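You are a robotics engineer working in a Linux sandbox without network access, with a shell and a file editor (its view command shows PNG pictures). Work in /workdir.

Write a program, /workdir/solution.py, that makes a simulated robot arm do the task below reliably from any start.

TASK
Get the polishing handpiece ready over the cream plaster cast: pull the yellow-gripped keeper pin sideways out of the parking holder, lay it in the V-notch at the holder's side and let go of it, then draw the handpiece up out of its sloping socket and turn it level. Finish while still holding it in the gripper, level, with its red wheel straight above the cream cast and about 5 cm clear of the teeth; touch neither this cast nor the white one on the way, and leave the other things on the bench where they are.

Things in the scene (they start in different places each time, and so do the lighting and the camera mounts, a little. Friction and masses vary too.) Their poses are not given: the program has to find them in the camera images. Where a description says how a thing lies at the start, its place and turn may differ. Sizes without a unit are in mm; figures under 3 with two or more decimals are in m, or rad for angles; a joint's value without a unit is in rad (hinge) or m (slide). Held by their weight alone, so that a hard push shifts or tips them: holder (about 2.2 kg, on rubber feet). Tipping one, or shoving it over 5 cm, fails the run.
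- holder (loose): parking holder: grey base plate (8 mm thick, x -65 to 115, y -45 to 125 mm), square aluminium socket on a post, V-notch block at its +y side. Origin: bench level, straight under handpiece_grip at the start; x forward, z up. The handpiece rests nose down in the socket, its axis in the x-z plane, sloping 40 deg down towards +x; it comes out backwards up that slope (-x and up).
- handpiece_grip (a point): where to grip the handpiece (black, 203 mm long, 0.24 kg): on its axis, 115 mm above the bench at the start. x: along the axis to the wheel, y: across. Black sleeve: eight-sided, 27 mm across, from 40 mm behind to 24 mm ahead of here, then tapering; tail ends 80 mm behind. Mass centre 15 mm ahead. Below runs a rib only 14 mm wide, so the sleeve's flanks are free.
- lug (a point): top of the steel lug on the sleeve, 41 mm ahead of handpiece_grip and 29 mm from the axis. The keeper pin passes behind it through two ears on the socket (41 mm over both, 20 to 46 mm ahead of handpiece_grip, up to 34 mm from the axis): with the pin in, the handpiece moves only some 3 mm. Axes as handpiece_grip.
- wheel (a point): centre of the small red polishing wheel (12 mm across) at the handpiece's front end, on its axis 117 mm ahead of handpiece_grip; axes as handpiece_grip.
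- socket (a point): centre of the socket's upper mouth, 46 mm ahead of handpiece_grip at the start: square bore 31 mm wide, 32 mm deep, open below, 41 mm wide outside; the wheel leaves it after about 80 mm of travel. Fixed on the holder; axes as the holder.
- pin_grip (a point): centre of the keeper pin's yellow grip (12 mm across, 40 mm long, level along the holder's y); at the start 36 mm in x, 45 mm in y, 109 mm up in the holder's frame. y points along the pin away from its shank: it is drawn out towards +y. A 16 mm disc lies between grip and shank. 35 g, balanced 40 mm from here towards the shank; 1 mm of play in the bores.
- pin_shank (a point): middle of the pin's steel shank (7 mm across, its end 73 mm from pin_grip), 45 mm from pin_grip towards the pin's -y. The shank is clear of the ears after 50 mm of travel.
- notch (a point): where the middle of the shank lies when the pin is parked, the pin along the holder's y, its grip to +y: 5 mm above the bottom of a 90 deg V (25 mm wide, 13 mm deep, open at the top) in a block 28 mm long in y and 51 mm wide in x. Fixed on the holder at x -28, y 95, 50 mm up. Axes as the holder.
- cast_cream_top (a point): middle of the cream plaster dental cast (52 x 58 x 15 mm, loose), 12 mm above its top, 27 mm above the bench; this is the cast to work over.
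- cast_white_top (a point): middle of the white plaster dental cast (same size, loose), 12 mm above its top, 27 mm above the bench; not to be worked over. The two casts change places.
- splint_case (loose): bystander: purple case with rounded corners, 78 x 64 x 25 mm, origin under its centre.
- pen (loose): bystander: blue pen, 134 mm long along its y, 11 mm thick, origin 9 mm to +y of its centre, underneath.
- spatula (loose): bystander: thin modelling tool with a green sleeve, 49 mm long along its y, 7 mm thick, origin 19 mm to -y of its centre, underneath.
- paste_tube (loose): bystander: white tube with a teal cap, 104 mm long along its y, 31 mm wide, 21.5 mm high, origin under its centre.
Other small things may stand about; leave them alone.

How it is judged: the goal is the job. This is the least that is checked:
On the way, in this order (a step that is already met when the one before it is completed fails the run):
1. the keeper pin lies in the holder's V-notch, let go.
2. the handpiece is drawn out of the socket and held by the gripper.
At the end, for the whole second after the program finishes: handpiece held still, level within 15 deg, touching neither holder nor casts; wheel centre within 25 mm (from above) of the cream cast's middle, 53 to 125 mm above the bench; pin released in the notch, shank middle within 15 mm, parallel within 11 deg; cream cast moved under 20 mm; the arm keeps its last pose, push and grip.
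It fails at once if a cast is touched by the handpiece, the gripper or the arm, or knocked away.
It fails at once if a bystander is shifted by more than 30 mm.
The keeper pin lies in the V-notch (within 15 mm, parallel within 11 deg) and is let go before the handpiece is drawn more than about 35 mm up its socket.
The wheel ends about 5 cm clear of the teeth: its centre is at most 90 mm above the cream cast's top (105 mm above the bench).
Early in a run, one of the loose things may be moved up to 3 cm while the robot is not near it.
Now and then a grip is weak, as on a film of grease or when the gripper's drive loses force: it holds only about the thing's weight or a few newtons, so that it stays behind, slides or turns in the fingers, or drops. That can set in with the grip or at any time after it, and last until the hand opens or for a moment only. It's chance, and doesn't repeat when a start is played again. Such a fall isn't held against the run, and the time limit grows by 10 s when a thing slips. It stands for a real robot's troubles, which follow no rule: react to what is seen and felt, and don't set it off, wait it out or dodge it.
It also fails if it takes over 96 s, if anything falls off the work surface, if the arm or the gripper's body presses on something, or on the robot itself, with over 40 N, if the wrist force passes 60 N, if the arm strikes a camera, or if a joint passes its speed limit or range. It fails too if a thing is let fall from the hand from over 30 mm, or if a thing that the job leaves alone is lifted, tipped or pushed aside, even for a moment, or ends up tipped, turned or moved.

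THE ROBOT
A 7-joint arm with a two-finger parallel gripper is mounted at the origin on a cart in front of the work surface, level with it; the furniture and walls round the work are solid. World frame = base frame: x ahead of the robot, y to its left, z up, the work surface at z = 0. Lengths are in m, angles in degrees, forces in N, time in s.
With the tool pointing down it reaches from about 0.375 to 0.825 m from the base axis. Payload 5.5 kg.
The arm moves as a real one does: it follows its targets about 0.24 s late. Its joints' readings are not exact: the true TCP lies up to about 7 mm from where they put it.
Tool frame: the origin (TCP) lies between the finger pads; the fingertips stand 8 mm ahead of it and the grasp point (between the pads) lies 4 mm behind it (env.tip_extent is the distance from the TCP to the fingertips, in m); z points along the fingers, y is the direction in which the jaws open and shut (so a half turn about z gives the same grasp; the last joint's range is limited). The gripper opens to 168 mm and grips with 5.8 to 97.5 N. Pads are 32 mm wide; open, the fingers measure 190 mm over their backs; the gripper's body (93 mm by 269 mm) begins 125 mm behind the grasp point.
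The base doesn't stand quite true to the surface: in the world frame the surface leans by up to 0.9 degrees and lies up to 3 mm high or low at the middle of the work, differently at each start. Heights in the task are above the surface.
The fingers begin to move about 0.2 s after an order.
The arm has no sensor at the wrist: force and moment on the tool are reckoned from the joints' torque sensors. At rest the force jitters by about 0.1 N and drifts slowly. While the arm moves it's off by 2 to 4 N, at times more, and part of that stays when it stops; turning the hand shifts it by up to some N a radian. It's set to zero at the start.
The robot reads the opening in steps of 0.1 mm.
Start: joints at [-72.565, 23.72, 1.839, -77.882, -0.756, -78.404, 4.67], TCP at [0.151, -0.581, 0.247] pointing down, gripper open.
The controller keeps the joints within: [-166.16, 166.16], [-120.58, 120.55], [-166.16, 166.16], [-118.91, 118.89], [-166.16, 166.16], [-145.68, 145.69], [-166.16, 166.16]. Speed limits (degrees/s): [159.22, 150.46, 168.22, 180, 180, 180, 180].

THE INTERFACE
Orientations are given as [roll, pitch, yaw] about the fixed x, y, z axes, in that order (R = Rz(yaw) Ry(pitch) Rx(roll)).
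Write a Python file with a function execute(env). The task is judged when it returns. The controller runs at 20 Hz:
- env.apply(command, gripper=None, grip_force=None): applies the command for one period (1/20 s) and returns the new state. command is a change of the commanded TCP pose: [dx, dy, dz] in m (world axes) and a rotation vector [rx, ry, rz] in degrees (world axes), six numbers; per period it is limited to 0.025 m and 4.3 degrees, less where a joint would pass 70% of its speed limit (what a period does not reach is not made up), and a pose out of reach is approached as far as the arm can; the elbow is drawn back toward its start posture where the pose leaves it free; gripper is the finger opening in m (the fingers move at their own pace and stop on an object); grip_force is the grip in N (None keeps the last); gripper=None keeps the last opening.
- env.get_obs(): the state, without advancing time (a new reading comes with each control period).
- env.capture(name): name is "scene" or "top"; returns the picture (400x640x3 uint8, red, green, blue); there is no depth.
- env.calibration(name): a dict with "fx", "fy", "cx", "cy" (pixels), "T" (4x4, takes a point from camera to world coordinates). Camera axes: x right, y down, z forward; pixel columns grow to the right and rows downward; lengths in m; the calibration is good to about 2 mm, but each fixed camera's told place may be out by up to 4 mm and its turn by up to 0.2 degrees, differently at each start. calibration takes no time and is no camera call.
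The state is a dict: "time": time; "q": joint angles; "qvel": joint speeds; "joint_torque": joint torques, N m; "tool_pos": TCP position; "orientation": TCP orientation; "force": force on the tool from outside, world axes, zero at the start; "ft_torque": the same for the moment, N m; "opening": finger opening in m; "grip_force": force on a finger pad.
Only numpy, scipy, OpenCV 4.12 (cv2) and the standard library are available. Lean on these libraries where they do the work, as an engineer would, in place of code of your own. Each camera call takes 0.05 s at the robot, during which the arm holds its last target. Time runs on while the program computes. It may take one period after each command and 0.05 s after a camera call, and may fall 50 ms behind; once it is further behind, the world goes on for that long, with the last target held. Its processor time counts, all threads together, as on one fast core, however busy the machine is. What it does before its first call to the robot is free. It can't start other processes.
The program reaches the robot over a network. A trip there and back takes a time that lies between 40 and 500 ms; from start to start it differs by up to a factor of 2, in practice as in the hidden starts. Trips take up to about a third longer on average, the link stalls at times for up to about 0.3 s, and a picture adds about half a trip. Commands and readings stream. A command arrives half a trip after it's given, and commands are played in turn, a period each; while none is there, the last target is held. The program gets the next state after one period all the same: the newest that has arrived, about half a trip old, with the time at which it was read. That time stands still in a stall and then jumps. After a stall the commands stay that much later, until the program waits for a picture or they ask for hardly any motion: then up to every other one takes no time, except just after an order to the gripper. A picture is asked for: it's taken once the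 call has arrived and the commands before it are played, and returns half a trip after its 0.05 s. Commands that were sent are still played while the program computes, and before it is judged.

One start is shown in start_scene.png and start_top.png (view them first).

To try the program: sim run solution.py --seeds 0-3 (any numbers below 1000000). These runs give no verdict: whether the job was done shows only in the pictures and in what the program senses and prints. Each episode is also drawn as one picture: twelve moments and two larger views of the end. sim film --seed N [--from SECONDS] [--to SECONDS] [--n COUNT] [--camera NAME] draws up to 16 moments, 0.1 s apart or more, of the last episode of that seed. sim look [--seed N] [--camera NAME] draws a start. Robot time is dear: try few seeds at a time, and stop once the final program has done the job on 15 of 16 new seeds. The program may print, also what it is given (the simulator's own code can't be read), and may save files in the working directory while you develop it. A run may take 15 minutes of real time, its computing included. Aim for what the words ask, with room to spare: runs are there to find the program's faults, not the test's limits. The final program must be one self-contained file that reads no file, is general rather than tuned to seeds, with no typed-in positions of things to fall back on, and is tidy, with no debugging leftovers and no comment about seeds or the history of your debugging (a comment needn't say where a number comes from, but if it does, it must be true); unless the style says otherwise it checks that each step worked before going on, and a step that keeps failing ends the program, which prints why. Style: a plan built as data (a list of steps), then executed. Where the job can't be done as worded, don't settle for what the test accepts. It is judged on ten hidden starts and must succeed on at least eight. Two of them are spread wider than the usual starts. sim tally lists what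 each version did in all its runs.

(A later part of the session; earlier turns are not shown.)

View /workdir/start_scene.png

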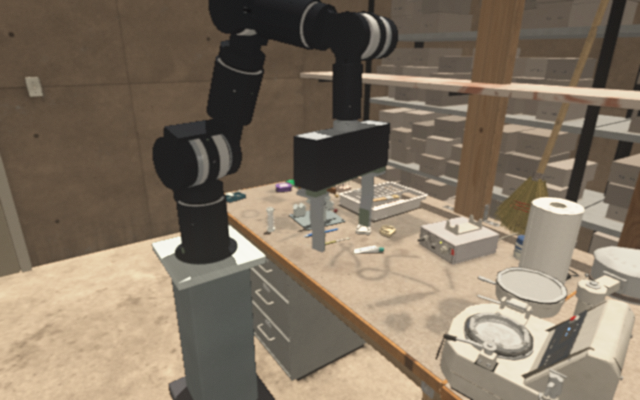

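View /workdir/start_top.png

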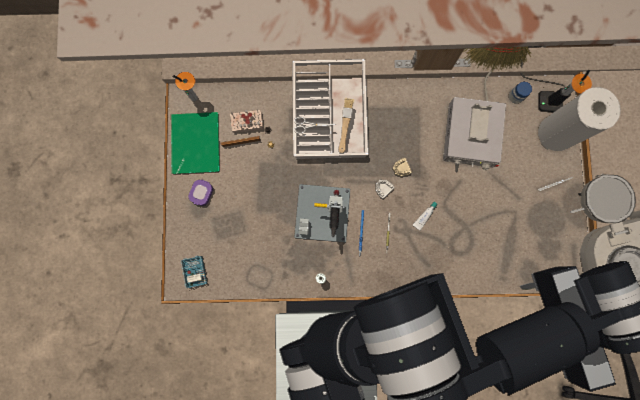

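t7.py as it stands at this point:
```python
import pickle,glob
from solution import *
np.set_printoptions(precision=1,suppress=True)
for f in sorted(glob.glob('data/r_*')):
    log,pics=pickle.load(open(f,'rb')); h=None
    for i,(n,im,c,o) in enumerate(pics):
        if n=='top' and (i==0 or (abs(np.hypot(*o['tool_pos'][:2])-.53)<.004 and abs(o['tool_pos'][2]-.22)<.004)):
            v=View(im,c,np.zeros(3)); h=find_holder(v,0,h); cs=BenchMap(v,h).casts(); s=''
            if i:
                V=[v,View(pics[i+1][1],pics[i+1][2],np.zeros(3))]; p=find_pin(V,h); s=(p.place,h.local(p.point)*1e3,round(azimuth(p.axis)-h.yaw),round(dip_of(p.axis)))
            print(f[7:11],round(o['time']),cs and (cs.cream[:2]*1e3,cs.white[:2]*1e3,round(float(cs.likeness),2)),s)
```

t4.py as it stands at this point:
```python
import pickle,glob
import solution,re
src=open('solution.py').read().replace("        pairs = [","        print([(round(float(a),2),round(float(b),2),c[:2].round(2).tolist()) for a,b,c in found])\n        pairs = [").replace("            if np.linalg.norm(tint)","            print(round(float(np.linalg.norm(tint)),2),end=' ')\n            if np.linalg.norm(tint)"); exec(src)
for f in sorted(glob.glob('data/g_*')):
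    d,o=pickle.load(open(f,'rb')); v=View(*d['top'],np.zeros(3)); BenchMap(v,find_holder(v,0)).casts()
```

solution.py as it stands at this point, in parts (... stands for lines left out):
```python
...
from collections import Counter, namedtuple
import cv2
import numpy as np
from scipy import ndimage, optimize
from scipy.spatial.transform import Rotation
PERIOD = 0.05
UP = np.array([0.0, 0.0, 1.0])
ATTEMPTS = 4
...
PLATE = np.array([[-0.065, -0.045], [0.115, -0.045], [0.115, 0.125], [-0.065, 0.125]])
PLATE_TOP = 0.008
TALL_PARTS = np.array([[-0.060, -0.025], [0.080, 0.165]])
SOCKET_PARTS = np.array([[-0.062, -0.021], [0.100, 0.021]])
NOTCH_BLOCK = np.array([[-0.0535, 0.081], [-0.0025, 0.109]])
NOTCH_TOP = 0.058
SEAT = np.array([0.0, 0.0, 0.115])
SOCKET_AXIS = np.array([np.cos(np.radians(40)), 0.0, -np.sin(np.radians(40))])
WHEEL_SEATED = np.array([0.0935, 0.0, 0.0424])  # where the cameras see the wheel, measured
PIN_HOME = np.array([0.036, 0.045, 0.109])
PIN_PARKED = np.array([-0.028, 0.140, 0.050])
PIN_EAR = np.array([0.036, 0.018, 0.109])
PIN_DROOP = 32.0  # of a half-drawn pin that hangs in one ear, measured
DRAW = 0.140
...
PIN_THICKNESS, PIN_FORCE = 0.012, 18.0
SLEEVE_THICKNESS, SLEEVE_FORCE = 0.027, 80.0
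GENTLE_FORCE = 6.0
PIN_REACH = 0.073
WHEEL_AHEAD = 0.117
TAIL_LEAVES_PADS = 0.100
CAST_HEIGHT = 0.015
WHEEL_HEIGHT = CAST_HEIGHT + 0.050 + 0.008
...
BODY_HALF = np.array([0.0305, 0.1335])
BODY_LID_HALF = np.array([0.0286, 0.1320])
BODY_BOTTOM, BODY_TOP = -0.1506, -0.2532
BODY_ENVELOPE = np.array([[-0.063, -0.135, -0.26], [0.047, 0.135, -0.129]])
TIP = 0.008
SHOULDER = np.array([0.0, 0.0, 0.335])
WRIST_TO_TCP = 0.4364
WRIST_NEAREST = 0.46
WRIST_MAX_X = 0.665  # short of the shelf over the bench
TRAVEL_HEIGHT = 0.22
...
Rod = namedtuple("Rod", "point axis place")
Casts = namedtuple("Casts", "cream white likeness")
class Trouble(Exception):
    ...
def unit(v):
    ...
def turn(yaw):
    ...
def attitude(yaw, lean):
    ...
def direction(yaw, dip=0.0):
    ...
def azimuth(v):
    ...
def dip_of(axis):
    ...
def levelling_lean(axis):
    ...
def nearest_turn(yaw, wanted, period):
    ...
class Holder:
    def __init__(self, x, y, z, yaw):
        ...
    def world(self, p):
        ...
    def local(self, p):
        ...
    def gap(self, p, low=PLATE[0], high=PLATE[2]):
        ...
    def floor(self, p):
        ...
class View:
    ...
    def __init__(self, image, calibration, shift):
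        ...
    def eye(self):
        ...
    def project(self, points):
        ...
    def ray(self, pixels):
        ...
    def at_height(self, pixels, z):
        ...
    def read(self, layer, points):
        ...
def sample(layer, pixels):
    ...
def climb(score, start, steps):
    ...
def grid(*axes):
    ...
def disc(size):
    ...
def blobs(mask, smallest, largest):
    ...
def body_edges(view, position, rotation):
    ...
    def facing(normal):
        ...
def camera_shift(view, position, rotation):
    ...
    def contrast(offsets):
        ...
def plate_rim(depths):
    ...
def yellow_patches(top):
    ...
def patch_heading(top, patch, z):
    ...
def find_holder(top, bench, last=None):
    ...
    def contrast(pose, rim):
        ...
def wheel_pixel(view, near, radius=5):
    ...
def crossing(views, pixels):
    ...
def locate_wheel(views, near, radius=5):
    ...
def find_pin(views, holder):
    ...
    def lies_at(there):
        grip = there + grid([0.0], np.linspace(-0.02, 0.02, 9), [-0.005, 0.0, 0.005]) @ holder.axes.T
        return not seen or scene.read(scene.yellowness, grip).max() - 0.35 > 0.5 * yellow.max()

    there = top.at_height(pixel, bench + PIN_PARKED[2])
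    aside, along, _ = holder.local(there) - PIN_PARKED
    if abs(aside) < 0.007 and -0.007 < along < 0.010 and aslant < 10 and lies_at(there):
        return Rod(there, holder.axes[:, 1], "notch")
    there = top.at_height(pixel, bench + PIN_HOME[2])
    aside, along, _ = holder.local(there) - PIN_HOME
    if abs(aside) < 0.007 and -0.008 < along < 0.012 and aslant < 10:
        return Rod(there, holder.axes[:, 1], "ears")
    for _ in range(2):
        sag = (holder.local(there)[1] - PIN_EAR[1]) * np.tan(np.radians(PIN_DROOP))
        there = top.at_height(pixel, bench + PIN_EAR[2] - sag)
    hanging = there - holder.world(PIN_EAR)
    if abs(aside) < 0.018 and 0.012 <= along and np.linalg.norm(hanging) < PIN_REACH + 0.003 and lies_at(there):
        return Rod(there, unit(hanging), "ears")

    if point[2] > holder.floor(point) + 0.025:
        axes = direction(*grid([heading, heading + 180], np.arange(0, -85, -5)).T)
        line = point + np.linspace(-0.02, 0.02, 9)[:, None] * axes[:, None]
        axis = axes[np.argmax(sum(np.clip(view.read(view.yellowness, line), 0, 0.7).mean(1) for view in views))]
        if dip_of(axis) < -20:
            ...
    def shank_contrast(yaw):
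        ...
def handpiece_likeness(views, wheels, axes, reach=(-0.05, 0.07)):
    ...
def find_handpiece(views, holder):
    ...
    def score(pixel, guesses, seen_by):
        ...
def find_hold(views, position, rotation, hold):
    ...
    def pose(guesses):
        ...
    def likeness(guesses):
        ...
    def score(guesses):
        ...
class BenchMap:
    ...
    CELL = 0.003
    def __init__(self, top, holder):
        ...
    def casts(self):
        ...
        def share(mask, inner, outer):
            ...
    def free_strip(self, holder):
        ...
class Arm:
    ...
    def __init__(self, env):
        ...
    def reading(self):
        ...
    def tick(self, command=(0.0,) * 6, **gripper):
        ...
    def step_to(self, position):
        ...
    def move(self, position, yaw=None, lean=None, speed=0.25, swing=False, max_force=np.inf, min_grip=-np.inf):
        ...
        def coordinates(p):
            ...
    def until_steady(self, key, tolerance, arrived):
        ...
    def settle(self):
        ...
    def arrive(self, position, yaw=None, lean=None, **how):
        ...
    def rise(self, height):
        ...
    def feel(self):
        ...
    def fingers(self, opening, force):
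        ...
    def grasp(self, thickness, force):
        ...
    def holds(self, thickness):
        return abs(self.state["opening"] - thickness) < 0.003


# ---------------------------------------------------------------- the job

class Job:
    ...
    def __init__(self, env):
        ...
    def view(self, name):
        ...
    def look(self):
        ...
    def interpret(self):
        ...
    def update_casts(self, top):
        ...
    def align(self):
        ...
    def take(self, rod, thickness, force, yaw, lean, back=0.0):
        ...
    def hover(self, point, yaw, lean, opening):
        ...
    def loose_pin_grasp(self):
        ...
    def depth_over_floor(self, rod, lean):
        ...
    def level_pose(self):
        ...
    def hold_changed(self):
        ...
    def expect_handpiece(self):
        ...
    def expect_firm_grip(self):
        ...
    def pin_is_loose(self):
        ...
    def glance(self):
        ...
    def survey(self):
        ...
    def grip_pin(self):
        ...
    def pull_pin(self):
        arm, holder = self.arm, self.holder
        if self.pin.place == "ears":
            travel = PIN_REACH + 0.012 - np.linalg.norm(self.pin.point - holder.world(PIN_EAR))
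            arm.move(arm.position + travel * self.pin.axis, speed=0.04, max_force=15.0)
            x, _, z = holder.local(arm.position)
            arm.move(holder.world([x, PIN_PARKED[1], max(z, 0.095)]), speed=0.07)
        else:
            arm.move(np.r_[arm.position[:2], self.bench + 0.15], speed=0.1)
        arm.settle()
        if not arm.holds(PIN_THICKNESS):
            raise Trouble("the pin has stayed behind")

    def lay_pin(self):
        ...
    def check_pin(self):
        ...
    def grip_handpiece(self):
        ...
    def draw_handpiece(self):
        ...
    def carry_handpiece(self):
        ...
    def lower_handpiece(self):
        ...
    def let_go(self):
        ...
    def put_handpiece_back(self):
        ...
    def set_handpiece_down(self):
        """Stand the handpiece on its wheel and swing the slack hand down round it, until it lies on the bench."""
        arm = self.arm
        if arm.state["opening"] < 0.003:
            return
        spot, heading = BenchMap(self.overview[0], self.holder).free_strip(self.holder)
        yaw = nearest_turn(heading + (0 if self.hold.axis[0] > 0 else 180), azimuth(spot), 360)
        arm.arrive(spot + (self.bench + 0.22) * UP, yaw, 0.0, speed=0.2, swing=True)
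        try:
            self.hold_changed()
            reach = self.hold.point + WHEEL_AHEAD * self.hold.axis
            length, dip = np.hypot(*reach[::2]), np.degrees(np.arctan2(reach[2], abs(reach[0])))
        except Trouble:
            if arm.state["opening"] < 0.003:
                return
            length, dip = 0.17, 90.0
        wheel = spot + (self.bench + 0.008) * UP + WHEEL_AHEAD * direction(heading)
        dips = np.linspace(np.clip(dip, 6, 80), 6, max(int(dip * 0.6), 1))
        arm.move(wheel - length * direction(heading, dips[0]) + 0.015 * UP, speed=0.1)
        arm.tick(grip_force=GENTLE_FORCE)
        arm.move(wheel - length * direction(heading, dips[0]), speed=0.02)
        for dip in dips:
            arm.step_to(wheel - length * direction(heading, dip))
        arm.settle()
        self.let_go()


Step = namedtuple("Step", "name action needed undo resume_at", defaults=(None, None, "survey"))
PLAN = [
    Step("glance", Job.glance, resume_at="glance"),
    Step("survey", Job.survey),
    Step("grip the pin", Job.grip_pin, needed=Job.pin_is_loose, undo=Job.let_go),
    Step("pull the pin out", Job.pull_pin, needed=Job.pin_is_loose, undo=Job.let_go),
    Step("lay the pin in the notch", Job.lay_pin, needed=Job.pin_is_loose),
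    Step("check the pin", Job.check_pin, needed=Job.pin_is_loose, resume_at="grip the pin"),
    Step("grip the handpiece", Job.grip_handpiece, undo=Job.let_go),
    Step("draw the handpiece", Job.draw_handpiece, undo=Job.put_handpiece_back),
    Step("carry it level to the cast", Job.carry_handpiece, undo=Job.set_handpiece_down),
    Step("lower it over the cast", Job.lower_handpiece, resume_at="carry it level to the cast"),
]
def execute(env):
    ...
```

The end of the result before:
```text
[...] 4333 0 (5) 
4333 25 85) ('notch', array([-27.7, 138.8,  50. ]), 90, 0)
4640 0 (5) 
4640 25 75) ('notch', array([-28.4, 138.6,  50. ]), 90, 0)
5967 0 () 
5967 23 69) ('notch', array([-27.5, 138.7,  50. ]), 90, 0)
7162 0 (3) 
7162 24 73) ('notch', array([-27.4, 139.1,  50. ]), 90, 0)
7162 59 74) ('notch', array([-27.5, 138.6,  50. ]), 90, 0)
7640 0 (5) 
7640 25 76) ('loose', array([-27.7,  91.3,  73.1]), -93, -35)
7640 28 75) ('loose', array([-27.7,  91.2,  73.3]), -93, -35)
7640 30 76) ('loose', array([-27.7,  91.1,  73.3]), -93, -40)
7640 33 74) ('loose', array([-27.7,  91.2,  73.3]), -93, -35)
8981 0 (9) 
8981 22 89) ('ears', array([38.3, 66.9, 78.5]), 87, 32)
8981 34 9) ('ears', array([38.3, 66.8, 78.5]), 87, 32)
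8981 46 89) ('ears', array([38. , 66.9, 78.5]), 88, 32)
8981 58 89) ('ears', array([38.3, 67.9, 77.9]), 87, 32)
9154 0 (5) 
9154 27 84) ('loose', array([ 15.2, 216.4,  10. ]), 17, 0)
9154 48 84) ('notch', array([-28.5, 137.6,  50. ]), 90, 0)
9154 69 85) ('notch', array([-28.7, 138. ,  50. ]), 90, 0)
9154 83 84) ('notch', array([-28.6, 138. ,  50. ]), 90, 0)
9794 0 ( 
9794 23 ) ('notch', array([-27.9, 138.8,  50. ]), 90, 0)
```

```bash
cd /workdir; python3 - <<'E'
s=open('solution.py').read()
a=s.index("        axis = axes[np.argmax(sum(np.clip(view.read(view.yellowness"); b=s.index("        if dip_of(axis) < -20")
s=s[:a]+'''        covered = [np.clip(view.read(view.yellowness, line) - 0.4, -0.3, 0.3).mean(1)
                   * np.linalg.norm(view.project(line[:, 0]) - view.project(line[:, -1]), axis=1) for view in views]
        axis = axes[np.argmax(sum(covered))]
'''+s[b:]
open('solution.py','w').write(s)
E
python3 t7.py | grep ^7640 | cut -c1-8,62-; (cat solution.py rec.py inj.py; echo "MODES={'8981':['half','taper'],'2326':['slid'],'9154':['weakdraw','droop20'],'7640':['shifted','droop45'],'*':[]}") > dev.py; sed -i "s/'9154':\['weakdraw','droop20'\]/'9154':['droop20']/" dev.py; sim run dev.py --seeds 10-13
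```

```text
7640 0 (5) 
7640 25 76) ('loose', array([-27.7,  91.3,  73.1]), 87, -55)
7640 28 75) ('loose', array([-27.7,  91.2,  73.3]), 87, -55)
7640 30 76) ('loose', array([-27.7,  91.1,  73.3]), 87, -55)
7640 33 74) ('loose', array([-27.7,  91.2,  73.3]), 87, -55)
seed 10: ran (81.7 s)
  peaks (forces smoothed over 0.04 s; joint_speed as a share of its limit): {'wrist_N': 5.64, 'joint_speed': 0.45}
  printed:
    key 8981
      0.0 s  glance: done
          find_pin ears [ 38.1  44.8 109. ] 90 [488.5 -26.5   0. ] -12.2
      5.4 s  survey: done
          camera_shift [4.6 3.1 0.9]
          camera_shift [-3.8  3.   0.6]
          find_pin ears [ 38.1  44.9 109. ] 90 [493.1 -23.4   0.7] -12.2
     14.8 s  grip the pin: done
       INJECT half
     18.1 s  pull the pin out: test
          find_pin ears [38.3 66.9 78.5] 87 [493.1 -23.4   0.7] -12.2
     22.8 s  survey: done
     32.1 s  grip the pin: done
     34.6 s  pull the pin out: done
     40.5 s  lay the pin in the notch: done
          find_pin notch [-26.6 138.2  50. ] 90 [493.2 -23.6   0.7] -12.0
     43.5 s  check the pin: done
          find_handpiece socket [  0.   0. 115.] 0 40
     50.9 s  grip the handpiece: done
       INJECT taper
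    0.012998000000000001
     56.7 s  draw the handpiece: the handpiece has slipped
          find_pin notch [-26.5 138.1  50. ] 90 [493.2 -23.6   0.7] -12.0
     63.0 s  survey: done
          find_handpiece socket [  0.   0. 115.] 0 40
     69.9 s  grip the handpiece: done
     73.3 s  draw the handpiece: done
          find_hold [ 3.4  0.5 -3.1] dip -1.6 head -19
     76.9 s  carry it level to the cast: done
          find_hold [ 0.6 -0.3 -1.3] dip -0.7 head -19
     80.2 s  lower it over the cast: done
    qmax [ 72.6  45.8  28.3 115.8  21.7  99.3  73.9]
seed 11: ran (71.84 s)
  peaks (forces smoothed over 0.04 s; joint_speed as a share of its limit): {'wrist_N': 8.76, 'joint_speed': 0.26}
  printed:
    key 2326
      0.0 s  glance: done
          find_pin ears [ 36.4  47.3 109. ] 90 [454.2 185.2   0. ] -16.1
      6.3 s  survey: done
          camera_shift [7.9 6.4 2.8]
          camera_shift [-1.1  1.8  8.4]
          find_pin ears [ 36.6  47.4 109. ] 90 [462.9 192.5  -3.8] -16.1
     16.8 s  grip the pin: done
     19.6 s  pull the pin out: done
     24.0 s  lay the pin in the notch: done
          find_pin notch [-27.8 139.3  50. ] 90 [462.9 192.6  -3.8] -16.2
     27.8 s  check the pin: done
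          find_handpiece socket [  0.   0. 115.] 0 40
     36.1 s  grip the handpiece: done
       INJECT slid
     42.4 s  draw the handpiece: the handpiece has slipped
          find_pin notch [-27.8 139.3  50. ] 90 [463.  192.6  -3.8] -16.2
     49.9 s  survey: done
          find_handpiece socket [  0.   0. 115.] 0 40
     57.9 s  grip the handpiece: done
     61.4 s  draw the handpiece: done
          find_hold [ 1.   0.8 -5.6] dip -0.7 head -73
     66.7 s  carry it level to the cast: done
          find_hold [ 0.4 -0.8  0.6] dip -1.9 head -73
     70.2 s  lower it over the cast: done
    WEAK (40.3, 12.8) (40.8, 12.7)
    qmax [ 72.6  38.3  32.2 115.2  15.9  97.5  79.6]
seed 12: ran (54.88 s)
  peaks (forces smoothed over 0.04 s; joint_speed as a share of its limit): {'wrist_N': 9.13, 'joint_speed': 0.66}
  printed:
    key 9154
      0.0 s  glance: done
          find_pin ears [ 35.   46.7 109. ] 90 [399.6 213.4   0. ] -11.1
      6.0 s  survey: done
          camera_shift [1.9 3.8 1.1]
          camera_shift [-4.9  3.8  8.3]
          find_pin ears [ 35.   46.7 109. ] 90 [401.5 217.2   1.1] -11.1
     15.6 s  grip the pin: done
     18.4 s  pull the pin out: done
     22.7 s  lay the pin in the notch: done
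          find_pin notch [-28.  139.8  50. ] 90 [401.5 217.3   1.1] -11.1
     25.9 s  check the pin: done
          find_handpiece socket [  0.   0. 115.] 0 40
       INJECT droop20
     35.4 s  grip the handpiece: done
     39.2 s  draw the handpiece: done
          find_hold [-10.8   0.5  37.1] dip 17.9 head -21
          find_hold [ 3.5  1.4 -0.8] dip -2.1 head -56
     50.1 s  carry it level to the cast: done
          find_hold [-0.  -0.6  1.7] dip -2.6 head -56
     53.4 s  lower it over the cast: done
    qmax [ 72.6  39.8  35.7 115.3  30.   94.9  93.3]
seed 13: ran (91.44 s)
  peaks (forces smoothed over 0.04 s; joint_speed as a share of its limit): {'wrist_N': 9.43, 'joint_speed': 0.46}
  printed:
    key 7640
      0.0 s  glance: done
          find_pin ears [ 37.6  46.7 109. ] 90 [433.1 157.9   0. ] -8.3
      5.9 s  survey: done
          camera_shift [0.6 4.9 1. ]
          camera_shift [-3.1  2.3  3.6]
          find_pin ears [ 37.6  46.8 109. ] 90 [433.7 162.8   1.2] -8.3
     15.4 s  grip the pin: done
     18.2 s  pull the pin out: done
       INJECT shifted
     21.5 s  lay the pin in the notch: done
          find_pin loose [-27.1  92.7  71.1] 88 [433.6 163.1   1.2] -8.4
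     25.3 s  check the pin: the pin does not lie in the notch
     30.6 s  grip the pin: done
     32.4 s  pull the pin out: done
     38.6 s  lay the pin in the notch: done
          find_pin notch [-27.5 142.5  50. ] 90 [433.7 162.8   1.2] -8.4
     42.3 s  check the pin: done
          find_handpiece socket [  0.   0. 115.] 0 40
       INJECT droop45
     51.2 s  grip the handpiece: done
     54.6 s  draw the handpiece: done
          find_hold [-29.6  -1.1  61.4] dip 32.6 head 6
     59.6 s  carry it level to the cast: the handpiece can't be levelled as it is held
          find_hold [2.3 1.  0.4] dip 45.4 head -15
          find_pin notch [-27.5 142.6  50. ] 90 [433.7 162.8   1.2] -8.4
     73.1 s  survey: done
          find_handpiece loose [  -1.2 -108.    17.4] -6 0
          camera_shift [ 2.5 -1.5  0.2]
          find_handpiece loose [  -1.2 -108.2   17.3] -6 0
     80.3 s  grip the handpiece: done
     81.6 s  draw the handpiece: done
          find_hold [-5.5  0.2 -2.9] dip -1.4 head -29
     86.2 s  carry it level to the cast: done
          find_hold [ 2.9 -0.   2.6] dip -0.2 head -29
     89.9 s  lower it over the cast: done
    qmax [ 72.6  61.8  38.5 118.4  22.2 110.8  60.7]
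seed 10 drawn, picture: /workdir/pics/film_39_10.png
seed 11 drawn, picture: /workdir/pics/film_39_11.png
seed 12 drawn, picture: /workdir/pics/film_39_12.png
seed 13 drawn, picture: /workdir/pics/film_39_13.png
4 run
```

```bash
cd /workdir; python3 - <<'E'
s=open('solution.py').read()
a='''        if not arm.holds(PIN_THICKNESS):
            raise Trouble("the pin has stayed behind")'''
assert a in s
s=s.replace(a,'''        if arm.empty():
            raise Trouble("the pin has slipped out of the fingers")''')
s=s.replace('arm.state["opening"] < 0.003','arm.empty()')
s=s.replace('''        return abs(self.state["opening"] - thickness) < 0.003
''','''        return abs(self.state["opening"] - thickness) < 0.003

    def empty(self):
        return self.state["opening"] < 0.003
''')
open('solution.py','w').write(s)
E
sed -n '425,900p' solution.py
```

```bash
cd /workdir; cat solution.py rec.py > dev.py; sim run dev.py --seeds 20-27 | grep -v 'camera_shift\|done$\|drawn'
```

```text
    def pose(guesses):
        length, angle, aside, deeper = np.moveaxis(guesses[..., None], -2, 0)
        axes = np.cos(np.radians(angle)) * ahead + np.sin(np.radians(angle)) * UP
        return (hold.point[2] + deeper) * UP + length * axes + np.clip(aside, -0.005, 0.005) * [0, 1, 0], axes

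    def likeness(guesses):
        wheels, axes = pose(guesses)
        return handpiece_likeness(views, rotation.apply(wheels) + position, rotation.apply(axes), (-0.06, 0.07))

    def score(guesses):
        strayed = np.linalg.norm(pose(guesses)[0] - hold.point - WHEEL_AHEAD * hold.axis, axis=-1)
        return sum(likeness(guesses)) - np.minimum(strayed, 0.04) - np.abs(guesses[..., 2:]) @ [10, 2]

    guesses = grid(np.arange(0.084, 0.178, 0.004), np.arange(-40, 130, 2.5), [-0.004, 0.0, 0.004], [0.0])
    best, _ = climb(score, guesses[np.argmax(score(guesses))], [0.002, 2.0, 0.002, 0.002])
    if sum(likeness(best)) < 0.3:
        raise Trouble("the handpiece can't be made out in the hand")
    wheel, axis = pose(best)
    top, seen = views[0], rotation.apply(wheel) + position
    pixel = wheel_pixel(top, seen, 3)
    if pixel is not None:
        wheel = rotation.inv().apply(top.at_height(pixel, seen[2]) - position)
    return hold._replace(point=wheel - WHEEL_AHEAD * axis, axis=axis)


class BenchMap:
    """The top picture, straightened into a map of the bench."""
    CELL = 0.003

    def __init__(self, top, holder):
        xs, ys = np.arange(0.2, 0.82, self.CELL), np.arange(-0.65, 0.5, self.CELL)
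        self.points = grid(xs, ys, [holder.origin[2] + CAST_HEIGHT]).reshape(len(xs), len(ys), 3)
        self.colour = cv2.remap(top.image, top.project(self.points).astype(np.float32), None, cv2.INTER_LINEAR)
        self.on_holder = holder.gap(self.points) == 0
        self.tint = np.diff(np.log(self.colour + 4.0))
        self.tint -= np.median(self.tint, (0, 1))
        green = self.colour[..., 1].copy()
        ground = np.clip(cv2.medianBlur(green, 45), 0.6 * np.median(green), 1.05 * np.median(green))
        self.bright = green > 1.15 * ground
        self.solid = self.bright | (cv2.morphologyEx(green, cv2.MORPH_BLACKHAT, disc(5)) > 0.2 * ground)

    def casts(self):
        """The cream and the white cast: two bright, cast-sized islands of different tint. None if not seen."""
        radius = np.hypot(*np.mgrid[-17:18, -17:18]) * self.CELL

        def share(mask, inner, outer):
            ring = ((radius >= inner) & (radius < outer)).astype(np.float32)
            return cv2.filter2D(mask.astype(np.float32), -1, ring / ring.sum())

        purple = self.colour[..., 2] > 1.25 * self.colour[..., 1] + 10
        likeness = ((share(self.bright, 0, 0.015) + share(self.solid, 0.015, 0.027)) / 2
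                    - share(self.solid, 0.038, 0.05) - share(purple, 0, 0.035))
        likeness[self.on_holder | (np.linalg.norm(self.points, axis=-1) < 0.33)] = 0
        found = []
        while likeness.max() > 0.6:
            peak = np.unravel_index(np.argmax(likeness), likeness.shape)
            distance = np.linalg.norm(self.points - self.points[peak], axis=-1)
            tint = np.median(self.tint[distance < 0.015], 0)
            middle = self.points[self.solid & (distance < 0.034)].mean(0)
            if np.linalg.norm(tint) > 0.035:
                found.append((likeness[peak], -tint[0] / 2 - tint[1], middle))
            likeness[distance < 0.045] = 0
        pairs = [Casts(a[2], b[2], a[0] + b[0]) for a in found for b in found if a[1] - b[1] > 0.13]
        return max(pairs, key=lambda pair: pair.likeness, default=None)

    def free_strip(self, holder):
        """Place and heading for laying the handpiece down: clear of other things, and near the holder."""
        strange = np.linalg.norm(self.tint, axis=-1) > 0.15
        taken = cv2.medianBlur((strange | self.solid | self.on_holder).astype(np.uint8), 3)
        room = cv2.distanceTransform(1 - taken, cv2.DIST_L2, 3) * self.CELL
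        radius, bearing, heading = grid([0.42, 0.46, 0.50], np.arange(-50, 30, 2), np.arange(-75, 21, 12)).T
        middles = radius[:, None] * direction(bearing)
        line = middles[:, None] + np.linspace(-0.08, 0.13, 15)[:, None] * direction(heading)[:, None]
        clear = sample(room, ((line - self.points[0, 0]) / self.CELL)[..., 1::-1]).min(1)
        clear[holder.gap(middles, *TALL_PARTS) < 0.06] = 0
        best = np.argmax(np.minimum(clear, 0.05) - 0.03 * holder.gap(middles))
        if clear[best] < 0.03:
            raise Trouble("there is no room to lay the handpiece down")
        return middles[best], heading[best]


# ---------------------------------------------------------------- moving

class Arm:
    """Streams smooth moves and keeps track of the commanded pose (position, yaw, lean)."""

    def __init__(self, env):
        self.env = env
        self.state = env.get_obs()
        self.position, self.rotation = self.reading()
        self.yaw, self.lean = self.state["orientation"][2], 0.0
        self.closed = False

    def reading(self):
        return (np.array(self.state["tool_pos"]),
                Rotation.from_euler("xyz", self.state["orientation"], degrees=True))

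    def tick(self, command=(0.0,) * 6, **gripper):
        self.state = self.env.apply(np.array(command), **gripper)

    def step_to(self, position):
        rotation = attitude(self.yaw, self.lean)
        self.tick(np.r_[position - self.position, (rotation * self.rotation.inv()).as_rotvec(degrees=True)])
        self.position, self.rotation = position, rotation

    def move(self, position, yaw=None, lean=None, speed=0.25, swing=False, max_force=np.inf, min_grip=-np.inf):
        """Move in a straight line or, with `swing`, on an arc round the base."""
        def coordinates(p):
            return [np.hypot(p[0], p[1]), azimuth(p), p[2]] if swing else p

        yaw, lean = self.yaw if yaw is None else yaw, self.lean if lean is None else lean
        start = np.r_[coordinates(self.position), self.yaw, self.lean]
        end = np.r_[coordinates(position), yaw, lean]
        seconds = max(np.linalg.norm(position - self.position) / speed, abs(yaw - self.yaw) / 52.0,
                      abs(lean - self.lean) / 30.0, 0.4)
        force = self.state["force"]
        for phase in np.linspace(0, np.pi, int(seconds / PERIOD) + 2)[1:]:
            a, b, z, self.yaw, self.lean = start + (end - start) * (1 - np.cos(phase)) / 2
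            self.step_to(a * direction(b) + z * UP if swing else np.array([a, b, z]))
            blocked = np.linalg.norm(self.state["force"] - force) > max_force
            if blocked or self.state["grip_force"] < min_grip:
                self.move(self.reading()[0])
                raise Trouble("something is in the way" if blocked else "the grip has given way")

    def until_steady(self, key, tolerance, arrived):
        """Wait until a reading has stopped changing, where it should be or, after a while, anywhere."""
        start, track = self.state["time"], []
        while self.state["time"] - start < 3.0:
            self.tick()
            now, value = self.state["time"], self.state[key]
            track.append((now, value))
            earlier = [v for t, v in track if t <= now - 0.14]
            if earlier and np.linalg.norm(value - earlier[-1]) < tolerance and (arrived(value) or now - start > 1.4):
                return

    def settle(self):
        self.until_steady("tool_pos", 0.0004, lambda p: np.linalg.norm(p - self.position) < 0.0012)

    def arrive(self, position, yaw=None, lean=None, **how):
        """Move through free space and make up whatever the controller left out."""
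        self.move(position, yaw, lean, **how)
        for _ in range(3):
            self.settle()
            here, rotation = self.reading()
            if np.linalg.norm(here - position) < 0.0015 and (rotation * self.rotation.inv()).magnitude() < 0.008:
                return
            self.position, self.rotation = here, rotation
            self.move(position, speed=0.1)
        raise Trouble("the arm does not reach its target")

    def rise(self, height):
        if self.position[2] < height:
            self.move(np.r_[self.position[:2], height], speed=0.2)

    def feel(self):
        forces = []
        for _ in range(3):
            self.tick()
            forces.append(self.state["force"])
        return np.mean(forces, 0)

    def fingers(self, opening, force):
        """Drive the fingers gently toward `opening` and wait until they stop."""
        start = self.state["opening"]
        self.closed = opening < start
        for width in np.linspace(start, opening, int(abs(opening - start) / 0.003) + 2)[1:]:
            self.tick(gripper=width, grip_force=force)
        self.until_steady("opening", 0.0003, lambda width: abs(width - start) > 0.002)

    def grasp(self, thickness, force):
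        """Close lightly, give way sideways until the thing is centred, then grip firmly."""
        free = self.feel()
        self.fingers(0.0, GENTLE_FORCE)
        across = self.rotation.apply([0.0, 1.0, 0.0])
        for _ in range(3):
            push, slack = (self.feel() - free) @ across, self.state["opening"] - thickness
            if abs(push) < 4.0:
                break
            self.move(self.position + across * np.sign(push) * (0.0015 + np.clip(slack / 2, 0, 0.005)))
            self.settle()
        self.tick(grip_force=force)
        self.until_steady("grip_force", 3.0, lambda felt: felt > force / 2 or not self.holds(thickness))
        if not self.holds(thickness):
            raise Trouble(f"the fingers closed to {self.state['opening'] * 1000:.1f} mm")
        if self.state["grip_force"] < force / 2:
            raise Trouble("the grip is weak")

    def holds(self, thickness):
        return abs(self.state["opening"] - thickness) < 0.003

    def empty(self):
        return self.state["opening"] < 0.003


# ---------------------------------------------------------------- the job

class Job:
    """What is known of the scene, and the steps that work on it."""

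    def __init__(self, env):
        self.env, self.arm = env, Arm(env)
        self.shifts = {"top": np.zeros(3), "scene": np.zeros(3)}
        self.bench = 0.0
        self.aligned = self.holder_has_moved = False
        self.overview = self.holder = self.pin = self.handpiece = self.casts = None
        self.hold = None  # the thing in the hand, in the tool frame

    def view(self, name):
        return View(self.env.capture(name), self.env.calibration(name), self.shifts[name])

    def look(self):
        views = self.view("top"), self.view("scene")
        self.arm.tick()
        return views

    def interpret(self):
        self.holder = find_holder(self.overview[0], self.bench, self.holder)
        self.pin = find_pin(self.overview, self.holder)

    def update_casts(self, top):
        """Follow the cream cast if it has been moved; go by another spot only on a clearer sighting."""
        old, new = self.casts, BenchMap(top, self.holder).casts()
        if new and (not old or np.linalg.norm(new.cream - old.cream) < 0.045 or new.likeness > old.likeness):
            self.casts = new

    def align(self):
        """With the hand near the holder, bring both cameras and the bench's height into the arm's frame."""
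        views = self.look()
        for view in views:
            view.shift += camera_shift(view, *self.arm.reading())
        self.holder = find_holder(self.overview[0], self.bench, self.holder)
        seated = self.holder.world(WHEEL_SEATED)
        wheel = locate_wheel(self.overview, seated)
        if wheel is None:
            raise Trouble("the handpiece's wheel is not in its place")
        pixels = [wheel_pixel(view, wheel, 12) for view in views]
        in_top, in_scene = (np.nan if pixel is None else np.linalg.norm(pixel - wheel_pixel(old, seated))
                            for pixel, old in zip(pixels, self.overview))
        if not self.holder_has_moved and (in_scene > 0.7 or in_top > 4 or (in_scene > 0.4 and in_top > 0.8)):
            self.holder_has_moved = True
            raise Trouble("the holder has been moved")
        self.bench += wheel[2] - seated[2]
        self.aligned = True
        self.interpret()

    def take(self, rod, thickness, force, yaw, lean, back=0.0):
        """From above a thing, come down and grip it `back` along its axis from its gripping point."""
        pointing = attitude(yaw, lean).apply(UP)
        goal = rod.point + back * rod.axis + self.depth_over_floor(rod, lean) * pointing
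        self.arm.move(goal - 0.025 * pointing, speed=0.15)
        self.arm.move(goal, speed=0.04)
        self.arm.settle()
        self.arm.grasp(thickness, force)
        position, rotation = self.arm.position, self.arm.rotation.inv()
        self.hold = Rod(rotation.apply(rod.point - position) * [1, 0, 1], rotation.apply(rod.axis), rod.place)

    def hover(self, point, yaw, lean, opening):
        self.arm.tick(gripper=opening, grip_force=PIN_FORCE)
        self.arm.arrive(np.r_[point[:2], max(point[2] + 0.09, self.bench + 0.19)], yaw, lean, swing=True)

    def loose_pin_grasp(self):
        """Yaw of the hand and offset along the grip at which the hand keeps clear of the holder."""
        pin, holder = self.pin, self.holder
        bearing = azimuth(pin.point)
        fingers = grid([-0.016, 0.0, 0.016], [-0.024, -0.013, 0.013, 0.024], [0.0])
        sleeve = holder.world(SEAT + np.linspace(-0.08, 0.04, 13)[:, None] * SOCKET_AXIS)
        for back, flip in grid([0.004, 0.010, 0.016, 0.022], [0, 180]):
            yaw = nearest_turn(azimuth(pin.axis) + flip, bearing, 360)
            rotation, position = attitude(yaw, 0.0), pin.point + back * pin.axis
            feet = rotation.apply(fingers) + position
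            parts = [SOCKET_PARTS] + [NOTCH_BLOCK] * int(holder.local(position)[2] < NOTCH_TOP + 0.018)
            near = rotation.inv().apply(sleeve - position)
            if (abs(yaw - bearing) < 140 and np.linalg.norm(near - np.clip(near, *BODY_ENVELOPE), axis=1).min() > 0.010
                    and min(holder.gap(feet, *part).min() for part in parts) > 0.002):
                return yaw, back
        raise Trouble("the pin lies where the hand can't get at it")

    def depth_over_floor(self, rod, lean):
        """How far past the thing's axis the TCP may go with the fingertips clear of what it lies on."""
        room = rod.point[2] - self.holder.floor(rod.point) - 0.016 * abs(np.sin(np.radians(lean)))
        return 0.008 if room > 0.03 else np.clip(room - 0.006, 0.004, 0.007) - TIP

    def level_pose(self):
        """Tool pose that has the handpiece level with its wheel over the cream cast."""
        cast, axis = self.casts.cream, self.hold.axis
        lean = levelling_lean(axis)
        target = np.r_[cast[:2], self.bench + WHEEL_HEIGHT]
        line_of_sight = azimuth(cast - self.overview[1].eye)
        options = []
        for yaw in azimuth(cast) + np.arange(-125, 126, 5):
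            rotation = attitude(yaw, lean)
            position = target - rotation.apply(self.hold.point + WHEEL_AHEAD * axis)
            heading = azimuth(rotation.apply(axis))
            swing = abs(nearest_turn(heading - azimuth(cast), 0, 360))
            wrist = position - WRIST_TO_TCP * rotation.apply(UP)
            body = target - np.linspace(0.02, 0.2, 10)[:, None] * direction(heading)
            room = self.holder.gap(body, *TALL_PARTS).min()
            if np.linalg.norm(wrist - SHOULDER) > WRIST_NEAREST and wrist[0] < WRIST_MAX_X and room > 0.035:
                end_on = max(0.6 - abs(np.sin(np.radians(heading - line_of_sight))), 0)
                cost = swing + 400 * end_on + 1000 * max(0.1 - room, 0) + 0.3 * abs(heading - 20)
                options.append((cost, position, yaw))
        if not options or abs(lean) > 42:
            raise Trouble("the handpiece can't be levelled as it is held")
        return (*min(options, key=lambda option: option[0])[1:], lean)

    def hold_changed(self):
        """Look at the handpiece, bring the hold up to date and tell whether it has slid or turned."""
        self.expect_handpiece()
        old, new = self.hold, find_hold(self.look(), *self.arm.reading(), self.hold)
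        self.expect_handpiece()
        self.hold = new
        strayed = np.linalg.norm(new.point - old.point + WHEEL_AHEAD * (new.axis - old.axis))
        return strayed > 0.014 or new.axis @ old.axis < np.cos(np.radians(7))

    def expect_handpiece(self):
        if not self.arm.holds(SLEEVE_THICKNESS):
            raise Trouble("the handpiece has slipped")

    def expect_firm_grip(self):
        if self.arm.state["grip_force"] < SLEEVE_FORCE / 2:
            raise Trouble("the grip is weak")

    def pin_is_loose(self):
        return self.pin.place != "notch"

    # Steps.

    def glance(self):
        top = self.view("top")
        self.holder = find_holder(top, self.bench)
        self.update_casts(top)

    def survey(self):
        """Stand beside the holder, out of both cameras' way, and look."""
        bearing = azimuth(self.holder.origin) + 32
        yaw = np.clip(self.arm.yaw, bearing + 20, bearing + 100)
        self.arm.tick(gripper=0.04, grip_force=PIN_FORCE)
        self.arm.rise(0.15)
        self.arm.move(0.53 * direction(bearing) + TRAVEL_HEIGHT * UP, yaw, 0.0, speed=0.3, swing=True)
        self.arm.settle()
        self.overview = self.look()
        self.interpret()
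        self.update_casts(self.overview[0])

    def grip_pin(self):
        if self.pin.place == "ears":
            yaw, lean, back, opening = self.holder.yaw + 90, dip_of(self.pin.axis), 0.004, 0.04
        else:
            (yaw, back), lean, opening = self.loose_pin_grasp(), 0.0, 0.026
        self.hover(self.pin.point, yaw, lean, opening)
        if not self.aligned:
            self.align()
        self.take(self.pin, PIN_THICKNESS, PIN_FORCE, yaw, lean, back)

    def pull_pin(self):
        arm, holder = self.arm, self.holder
        if self.pin.place == "ears":
            travel = PIN_REACH + 0.012 - np.linalg.norm(self.pin.point - holder.world(PIN_EAR))
            arm.move(arm.position + travel * self.pin.axis, speed=0.04, max_force=15.0)
            x, _, z = holder.local(arm.position)
            arm.move(holder.world([x, PIN_PARKED[1], max(z, 0.095)]), speed=0.07)
        else:
            arm.move(np.r_[arm.position[:2], self.bench + 0.15], speed=0.1)
        arm.settle()
        if arm.empty():
            raise Trouble("the pin has slipped out of the fingers")

    def lay_pin(self):
        arm, axis = self.arm, self.hold.axis
        yaw = self.holder.yaw + (90 if axis[0] > 0 else -90)
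        lean = np.clip(levelling_lean(axis), -45, 45)
        goal = self.holder.world(PIN_PARKED + 0.003 * UP) - attitude(yaw, lean).apply(self.hold.point)
        if max(abs(yaw - arm.yaw), abs(lean - arm.lean)) > 1 or self.pin.place != "ears":
            arm.arrive(np.r_[goal[:2], arm.position[2]], yaw, lean, speed=0.12)
        arm.move(goal + 0.02 * UP, speed=0.1)
        arm.move(goal, speed=0.03)
        arm.settle()
        self.let_go()

    def check_pin(self):
        self.survey()
        if self.pin_is_loose():
            raise Trouble("the pin does not lie in the notch")

    def grip_handpiece(self):
        rod = find_handpiece(self.overview, self.holder)
        if self.casts is None:
            raise Trouble("the two casts can't be told apart")
        if min(np.linalg.norm(cast - rod.point) for cast in (self.casts.cream, self.casts.white)) < 0.06:
            raise Trouble("the handpiece lies too close to a cast")
        yaw = nearest_turn(azimuth(rod.axis), azimuth(rod.point), 180)
        forward = np.sign(direction(yaw) @ rod.axis)
        most = np.degrees(np.arcsin(np.clip((WRIST_MAX_X - rod.point[0]) / WRIST_TO_TCP, 0, 1)))
        dip = dip_of(rod.axis)
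        lean = forward * np.clip(dip, -20, min(25, most)) if abs(dip) > 12 else 0.0
        self.hover(rod.point + 0.06 * np.sin(np.radians(lean)) * direction(yaw), yaw, lean, 0.055)
        if rod.place == "loose":
            scene = self.view("scene")
            scene.shift += camera_shift(scene, *self.arm.reading())
            rod = find_handpiece(self.overview, self.holder)
        self.handpiece = rod
        self.take(rod, SLEEVE_THICKNESS, SLEEVE_FORCE, yaw, lean)

    def draw_handpiece(self):
        arm, rod = self.arm, self.handpiece
        if rod.place == "socket":
            travel = DRAW - np.linalg.norm(rod.point - self.holder.world(SEAT))
            arm.move(arm.position - travel * rod.axis, speed=0.05, max_force=20.0, min_grip=SLEEVE_FORCE / 2)
        else:
            arm.move(arm.position + 0.02 * UP, speed=0.04)
        arm.settle()
        self.expect_handpiece()
        self.expect_firm_grip()

    def carry_handpiece(self):
        arm = self.arm
        arm.rise(self.bench + (0.26 if self.holder.gap(arm.position) < 0.1 else 0.2))
        self.expect_handpiece()
        position, yaw, lean = self.level_pose()
        arm.arrive(np.r_[position[:2], self.bench + 0.2], yaw, lean, speed=0.2, swing=True)
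        if self.hold_changed():
            position, yaw, lean = self.level_pose()
            arm.arrive(np.r_[position[:2], self.bench + 0.2], yaw, lean, speed=0.1, swing=True)
            if self.hold_changed():
                raise Trouble("the handpiece keeps turning in the fingers")
        self.expect_firm_grip()

    def lower_handpiece(self):
        arm = self.arm
        target = np.r_[self.casts.cream[:2], self.bench + WHEEL_HEIGHT]
        arm.arrive(target - arm.rotation.apply(self.hold.point + WHEEL_AHEAD * self.hold.axis), speed=0.1)
        if self.hold_changed():
            raise Trouble("the handpiece has moved in the fingers")

    # Ways of backing out of a step.

    def let_go(self):
        arm = self.arm
        if arm.closed:
            arm.fingers(arm.state["opening"] + 0.016, PIN_FORCE)
        arm.move(arm.position - 0.04 * arm.rotation.apply(UP), speed=0.12)

    def put_handpiece_back(self):
        """Retrace the draw with slack fingers, so that a handpiece still between them has not far to fall."""
        arm = self.arm
        way_back = self.handpiece.point - arm.rotation.apply(self.hold.point) - arm.position
        distance = np.linalg.norm(way_back)
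        if arm.holds(SLEEVE_THICKNESS):
            arm.tick(gripper=SLEEVE_THICKNESS - 0.001, grip_force=GENTLE_FORCE)
            distance -= 0.008
        else:
            distance -= TAIL_LEAVES_PADS
        if distance > 0:
            if distance > 0.06:
                arm.move(arm.position + 0.003 * UP)
            arm.move(arm.position + distance * unit(way_back), speed=0.04, max_force=18.0)
            arm.settle()
        self.let_go()

    def set_handpiece_down(self):
        """Stand the handpiece on its wheel and swing the slack hand down round it, until it lies on the bench."""
        arm = self.arm
        if arm.empty():
            return
        spot, heading = BenchMap(self.overview[0], self.holder).free_strip(self.holder)
        yaw = nearest_turn(heading + (0 if self.hold.axis[0] > 0 else 180), azimuth(spot), 360)
        arm.arrive(spot + (self.bench + 0.22) * UP, yaw, 0.0, speed=0.2, swing=True)
        try:
            self.hold_changed()
            reach = self.hold.point + WHEEL_AHEAD * self.hold.axis
            length, dip = np.hypot(*reach[::2]), np.degrees(np.arctan2(reach[2], abs(reach[0])))
        except Trouble:
            if arm.empty():
                return
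            length, dip = 0.17, 90.0
        wheel = spot + (self.bench + 0.008) * UP + WHEEL_AHEAD * direction(heading)
```

```text
seed 20: ran (45.5 s)
  peaks (forces smoothed over 0.04 s; joint_speed as a share of its limit): {'wrist_N': 4.82, 'joint_speed': 0.41}
  printed:
    key 5100
          find_pin ears [ 36.1  47.5 109. ] 90 [509.5 127.7   0. ] 0.9
          find_pin ears [ 36.1  47.5 109. ] 90 [513.6 137.4   0.6] 0.9
          find_pin notch [-28.9 140.8  50. ] 90 [513.5 137.6   0.6] 0.8
          find_handpiece socket [  0.   0. 115.] 0 40
          find_hold [ 2.1  2.2 -2.8] dip -1.9 head -16
          find_hold [-0.8  0.6  1.4] dip 0.6 head -16
    qmax [ 72.6  40.5  31.  113.8  20.7  98.4  72.4]
seed 21: ran (45.54 s)
  peaks (forces smoothed over 0.04 s; joint_speed as a share of its limit): {'wrist_N': 10.66, 'joint_speed': 0.3}
  printed:
    key 4402
          find_pin ears [ 38.2  47.  109. ] 90 [494.7 184.3   0. ] -14.2
          find_pin ears [ 38.2  47.  109. ] 90 [493.5 185.1   0.5] -14.2
          find_pin notch [-27.8 141.1  50. ] 90 [493.6 185.2   0.5] -14.3
          find_handpiece socket [  0.   0. 115.] 0 40
          find_hold [ 0.  -0.9 -1.3] dip -0.5 head -6
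          find_hold [0.1 0.3 2.1] dip 0.5 head -6
    qmax [ 72.6  39.9  31.9 111.2  24.5  98.7  66.8]
seed 22: ran (47.04 s, 0.07 s of it while the program computed)
  peaks (forces smoothed over 0.04 s; joint_speed as a share of its limit): {'wrist_N': 4.52, 'joint_speed': 0.69}
  printed:
    key 7065
          find_pin ears [ 37.2  46.3 109. ] 90 [507.3  47.9   0. ] 5.2
          find_pin ears [ 37.2  46.3 109. ] 90 [511.3  55.7  -2.5] 5.2
          find_pin notch [-27.3 141.3  50. ] 90 [511.3  55.7  -2.5] 5.2
          find_handpiece socket [  0.   0. 115.] 0 40
          find_hold [2.7 0.3 1.1] dip -0.4 head 85
          find_hold [-0.7  0.6 -1.2] dip -1.2 head 85
    qmax [ 72.6  39.7  29.7 106.   13.   97.3 122.7]
seed 23: ran (48.0 s, 0.05 s of it while the program computed)
  peaks (forces smoothed over 0.04 s; joint_speed as a share of its limit): {'wrist_N': 10.05, 'joint_speed': 0.34}
  printed:
    key 8255
          find_pin ears [ 35.6  47.6 109. ] 90 [417.1  94.5   0. ] -13.4
          find_pin ears [ 35.6  47.5 109. ] 90 [419.  101.8   3.4] -13.4
          find_pin notch [-28.3 140.1  50. ] 90 [418.9 101.8   3.4] -13.5
          find_handpiece socket [  0.   0. 115.] 0 40
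          find_hold [ 2.8 -0.1 -3.6] dip -1.5 head -55
          find_hold [ 0.8 -1.6  0.1] dip -0.6 head -55
    WEAK (19.4, 9.8) (19.4, 3.9)
    qmax [ 72.6  33.   30.8 115.4  13.9  95.5  74.1]
seed 24: ran (36.37 s)
  peaks (forces smoothed over 0.04 s; joint_speed as a share of its limit): {'wrist_N': 10.27, 'joint_speed': 0.39}
  printed:
    key 7576
          find_pin ears [ 36.5  44.9 109. ] 90 [407.2 157.6   0. ] 0.5
          find_pin ears [ 36.4  44.9 109. ] 90 [413.2 157.7   4.6] 0.5
          find_pin notch [-27.7 140.6  50. ] 90 [413.2 157.8   4.6] 0.5
          find_handpiece socket [  0.   0. 115.] 0 40
     26.5 s  grip the handpiece: the two casts can't be told apart
          find_pin notch [-27.8 140.6  50. ] 90 [413.2 157.8   4.6] 0.4
          find_handpiece socket [  0.   0. 115.] 0 40
     29.2 s  grip the handpiece: the two casts can't be told apart
          find_pin notch [-27.9 140.5  50. ] 90 [413.1 157.9   4.6] 0.4
          find_handpiece socket [  0.   0. 115.] 0 40
     32.0 s  grip the handpiece: the two casts can't be told apart
          find_pin notch [-27.8 140.7  50. ] 90 [413.2 157.8   4.6] 0.4
          find_handpiece socket [  0.   0. 115.] 0 40
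     34.8 s  grip the handpiece: the two casts can't be told apart
    giving up: 'grip the handpiece' failed 4 times
    qmax [ 72.6  24.4  32.  108.8   5.7  78.4  68.1]
seed 25: ran (46.31 s)
  peaks (forces smoothed over 0.04 s; joint_speed as a share of its limit): {'wrist_N': 7.94, 'joint_speed': 0.54}
  printed:
    key 4515
          find_pin ears [ 38.9  45.  109. ] 90 [487.3   1.2   0. ] -4.3
          find_pin ears [ 39.   45.1 109. ] 90 [495.7   5.8  -2.6] -4.3
          find_pin notch [-25.8 141.6  50. ] 90 [495.6   5.8  -2.6] -4.2
          find_handpiece socket [  0.   0. 115.] 0 40
          find_hold [ 2.2  1.7 -2.4] dip -1.0 head 23
          find_hold [ 0.  -0.9 -0.4] dip 0.8 head 23
    qmax [ 72.6  39.7  28.8 112.5  26.5  98.7  82.8]
seed 26: ran (47.08 s, 0.06 s of it while the program computed)
  peaks (forces smoothed over 0.04 s; joint_speed as a share of its limit): {'wrist_N': 5.15, 'joint_speed': 0.44}
  printed:
    key 8097
          find_pin ears [ 37.4  46.9 109. ] 90 [493.2 141.2   0. ] 7.2
          find_pin ears [ 37.5  46.9 109. ] 90 [499.7 145.6  -3.4] 7.2
          find_pin notch [-27.5 141.2  50. ] 90 [499.6 145.7  -3.4] 7.1
          find_handpiece socket [  0.   0. 115.] 0 40
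          find_hold [ 1.9  1.1 -2.8] dip -0.3 head -43
          find_hold [-1.  -0.2 -0.8] dip -0.8 head -43
    qmax [ 72.6  41.7  31.3 115.6  13.3 100.   76.7]
seed 27: ran (44.74 s, 0.05 s of it while the program computed)
  peaks (forces smoothed over 0.04 s; joint_speed as a share of its limit): {'wrist_N': 9.88, 'joint_speed': 0.36}
  printed:
    key 5070
          find_pin ears [ 36.3  46.1 109. ] 90 [465.4 135.9   0. ] -6.0
          find_pin ears [ 36.2  46.1 109. ] 90 [465.8 142.    6.4] -6.0
          find_pin notch [-28.6 140.   50. ] 90 [466.2 142.3   6.4] -6.0
          find_handpiece socket [  0.   0. 115.] 0 40
          find_hold [ 2.3 -1.5 -4.3] dip -2.3 head -24
          find_hold [1.2 1.1 0.6] dip -2.1 head -24
    qmax [ 72.6  39.   31.3 113.5  11.8 100.6  65.1]
8 run
```

```bash
cd /workdir; cat > t4.py <<'E'
import pickle,glob
src=open('solution.py').read().replace("            if np.linalg.norm(tint)","            print('  ',round(float(likeness[peak]),2),tint.round(2),round(float(-tint[0]/2-tint[1]),2),middle[:2].round(2))\n            if np.linalg.norm(tint)").replace("likeness.max() > 0.6","likeness.max() > 0.45"); exec(src)
log,pics=pickle.load(open('data/r_7576.pkl','rb'))
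v=View(pics[0][1],pics[0][2],0); m=BenchMap(v,find_holder(v,0)); m.casts()
f=lambda x:cv2.resize(x[::-1,::-1],None,fx=2.5,fy=2.5,interpolation=cv2.INTER_NEAREST)
cv2.imwrite('v.png',cv2.vconcat([f(m.colour[...,::-1]),f(np.dstack([m.bright,m.solid,m.solid]).astype(np.uint8)*255)]))
E
python3 t4.py
```

View /workdir/v.png

```text
   0.78 [0.13 0.17] -0.23 [ 0.55 -0.07]
   0.77 [0.13 0.04] -0.1 [ 0.52 -0.33]
   0.58 [0.13 0.16] -0.23 [ 0.47 -0.41]
   0.58 [0.13 0.17] -0.23 [ 0.69 -0.12]
   0.49 [0.12 0.15] -0.21 [0.26 0.43]
   0.45 [0.13 0.09] -0.15 [0.77 0.29]
```

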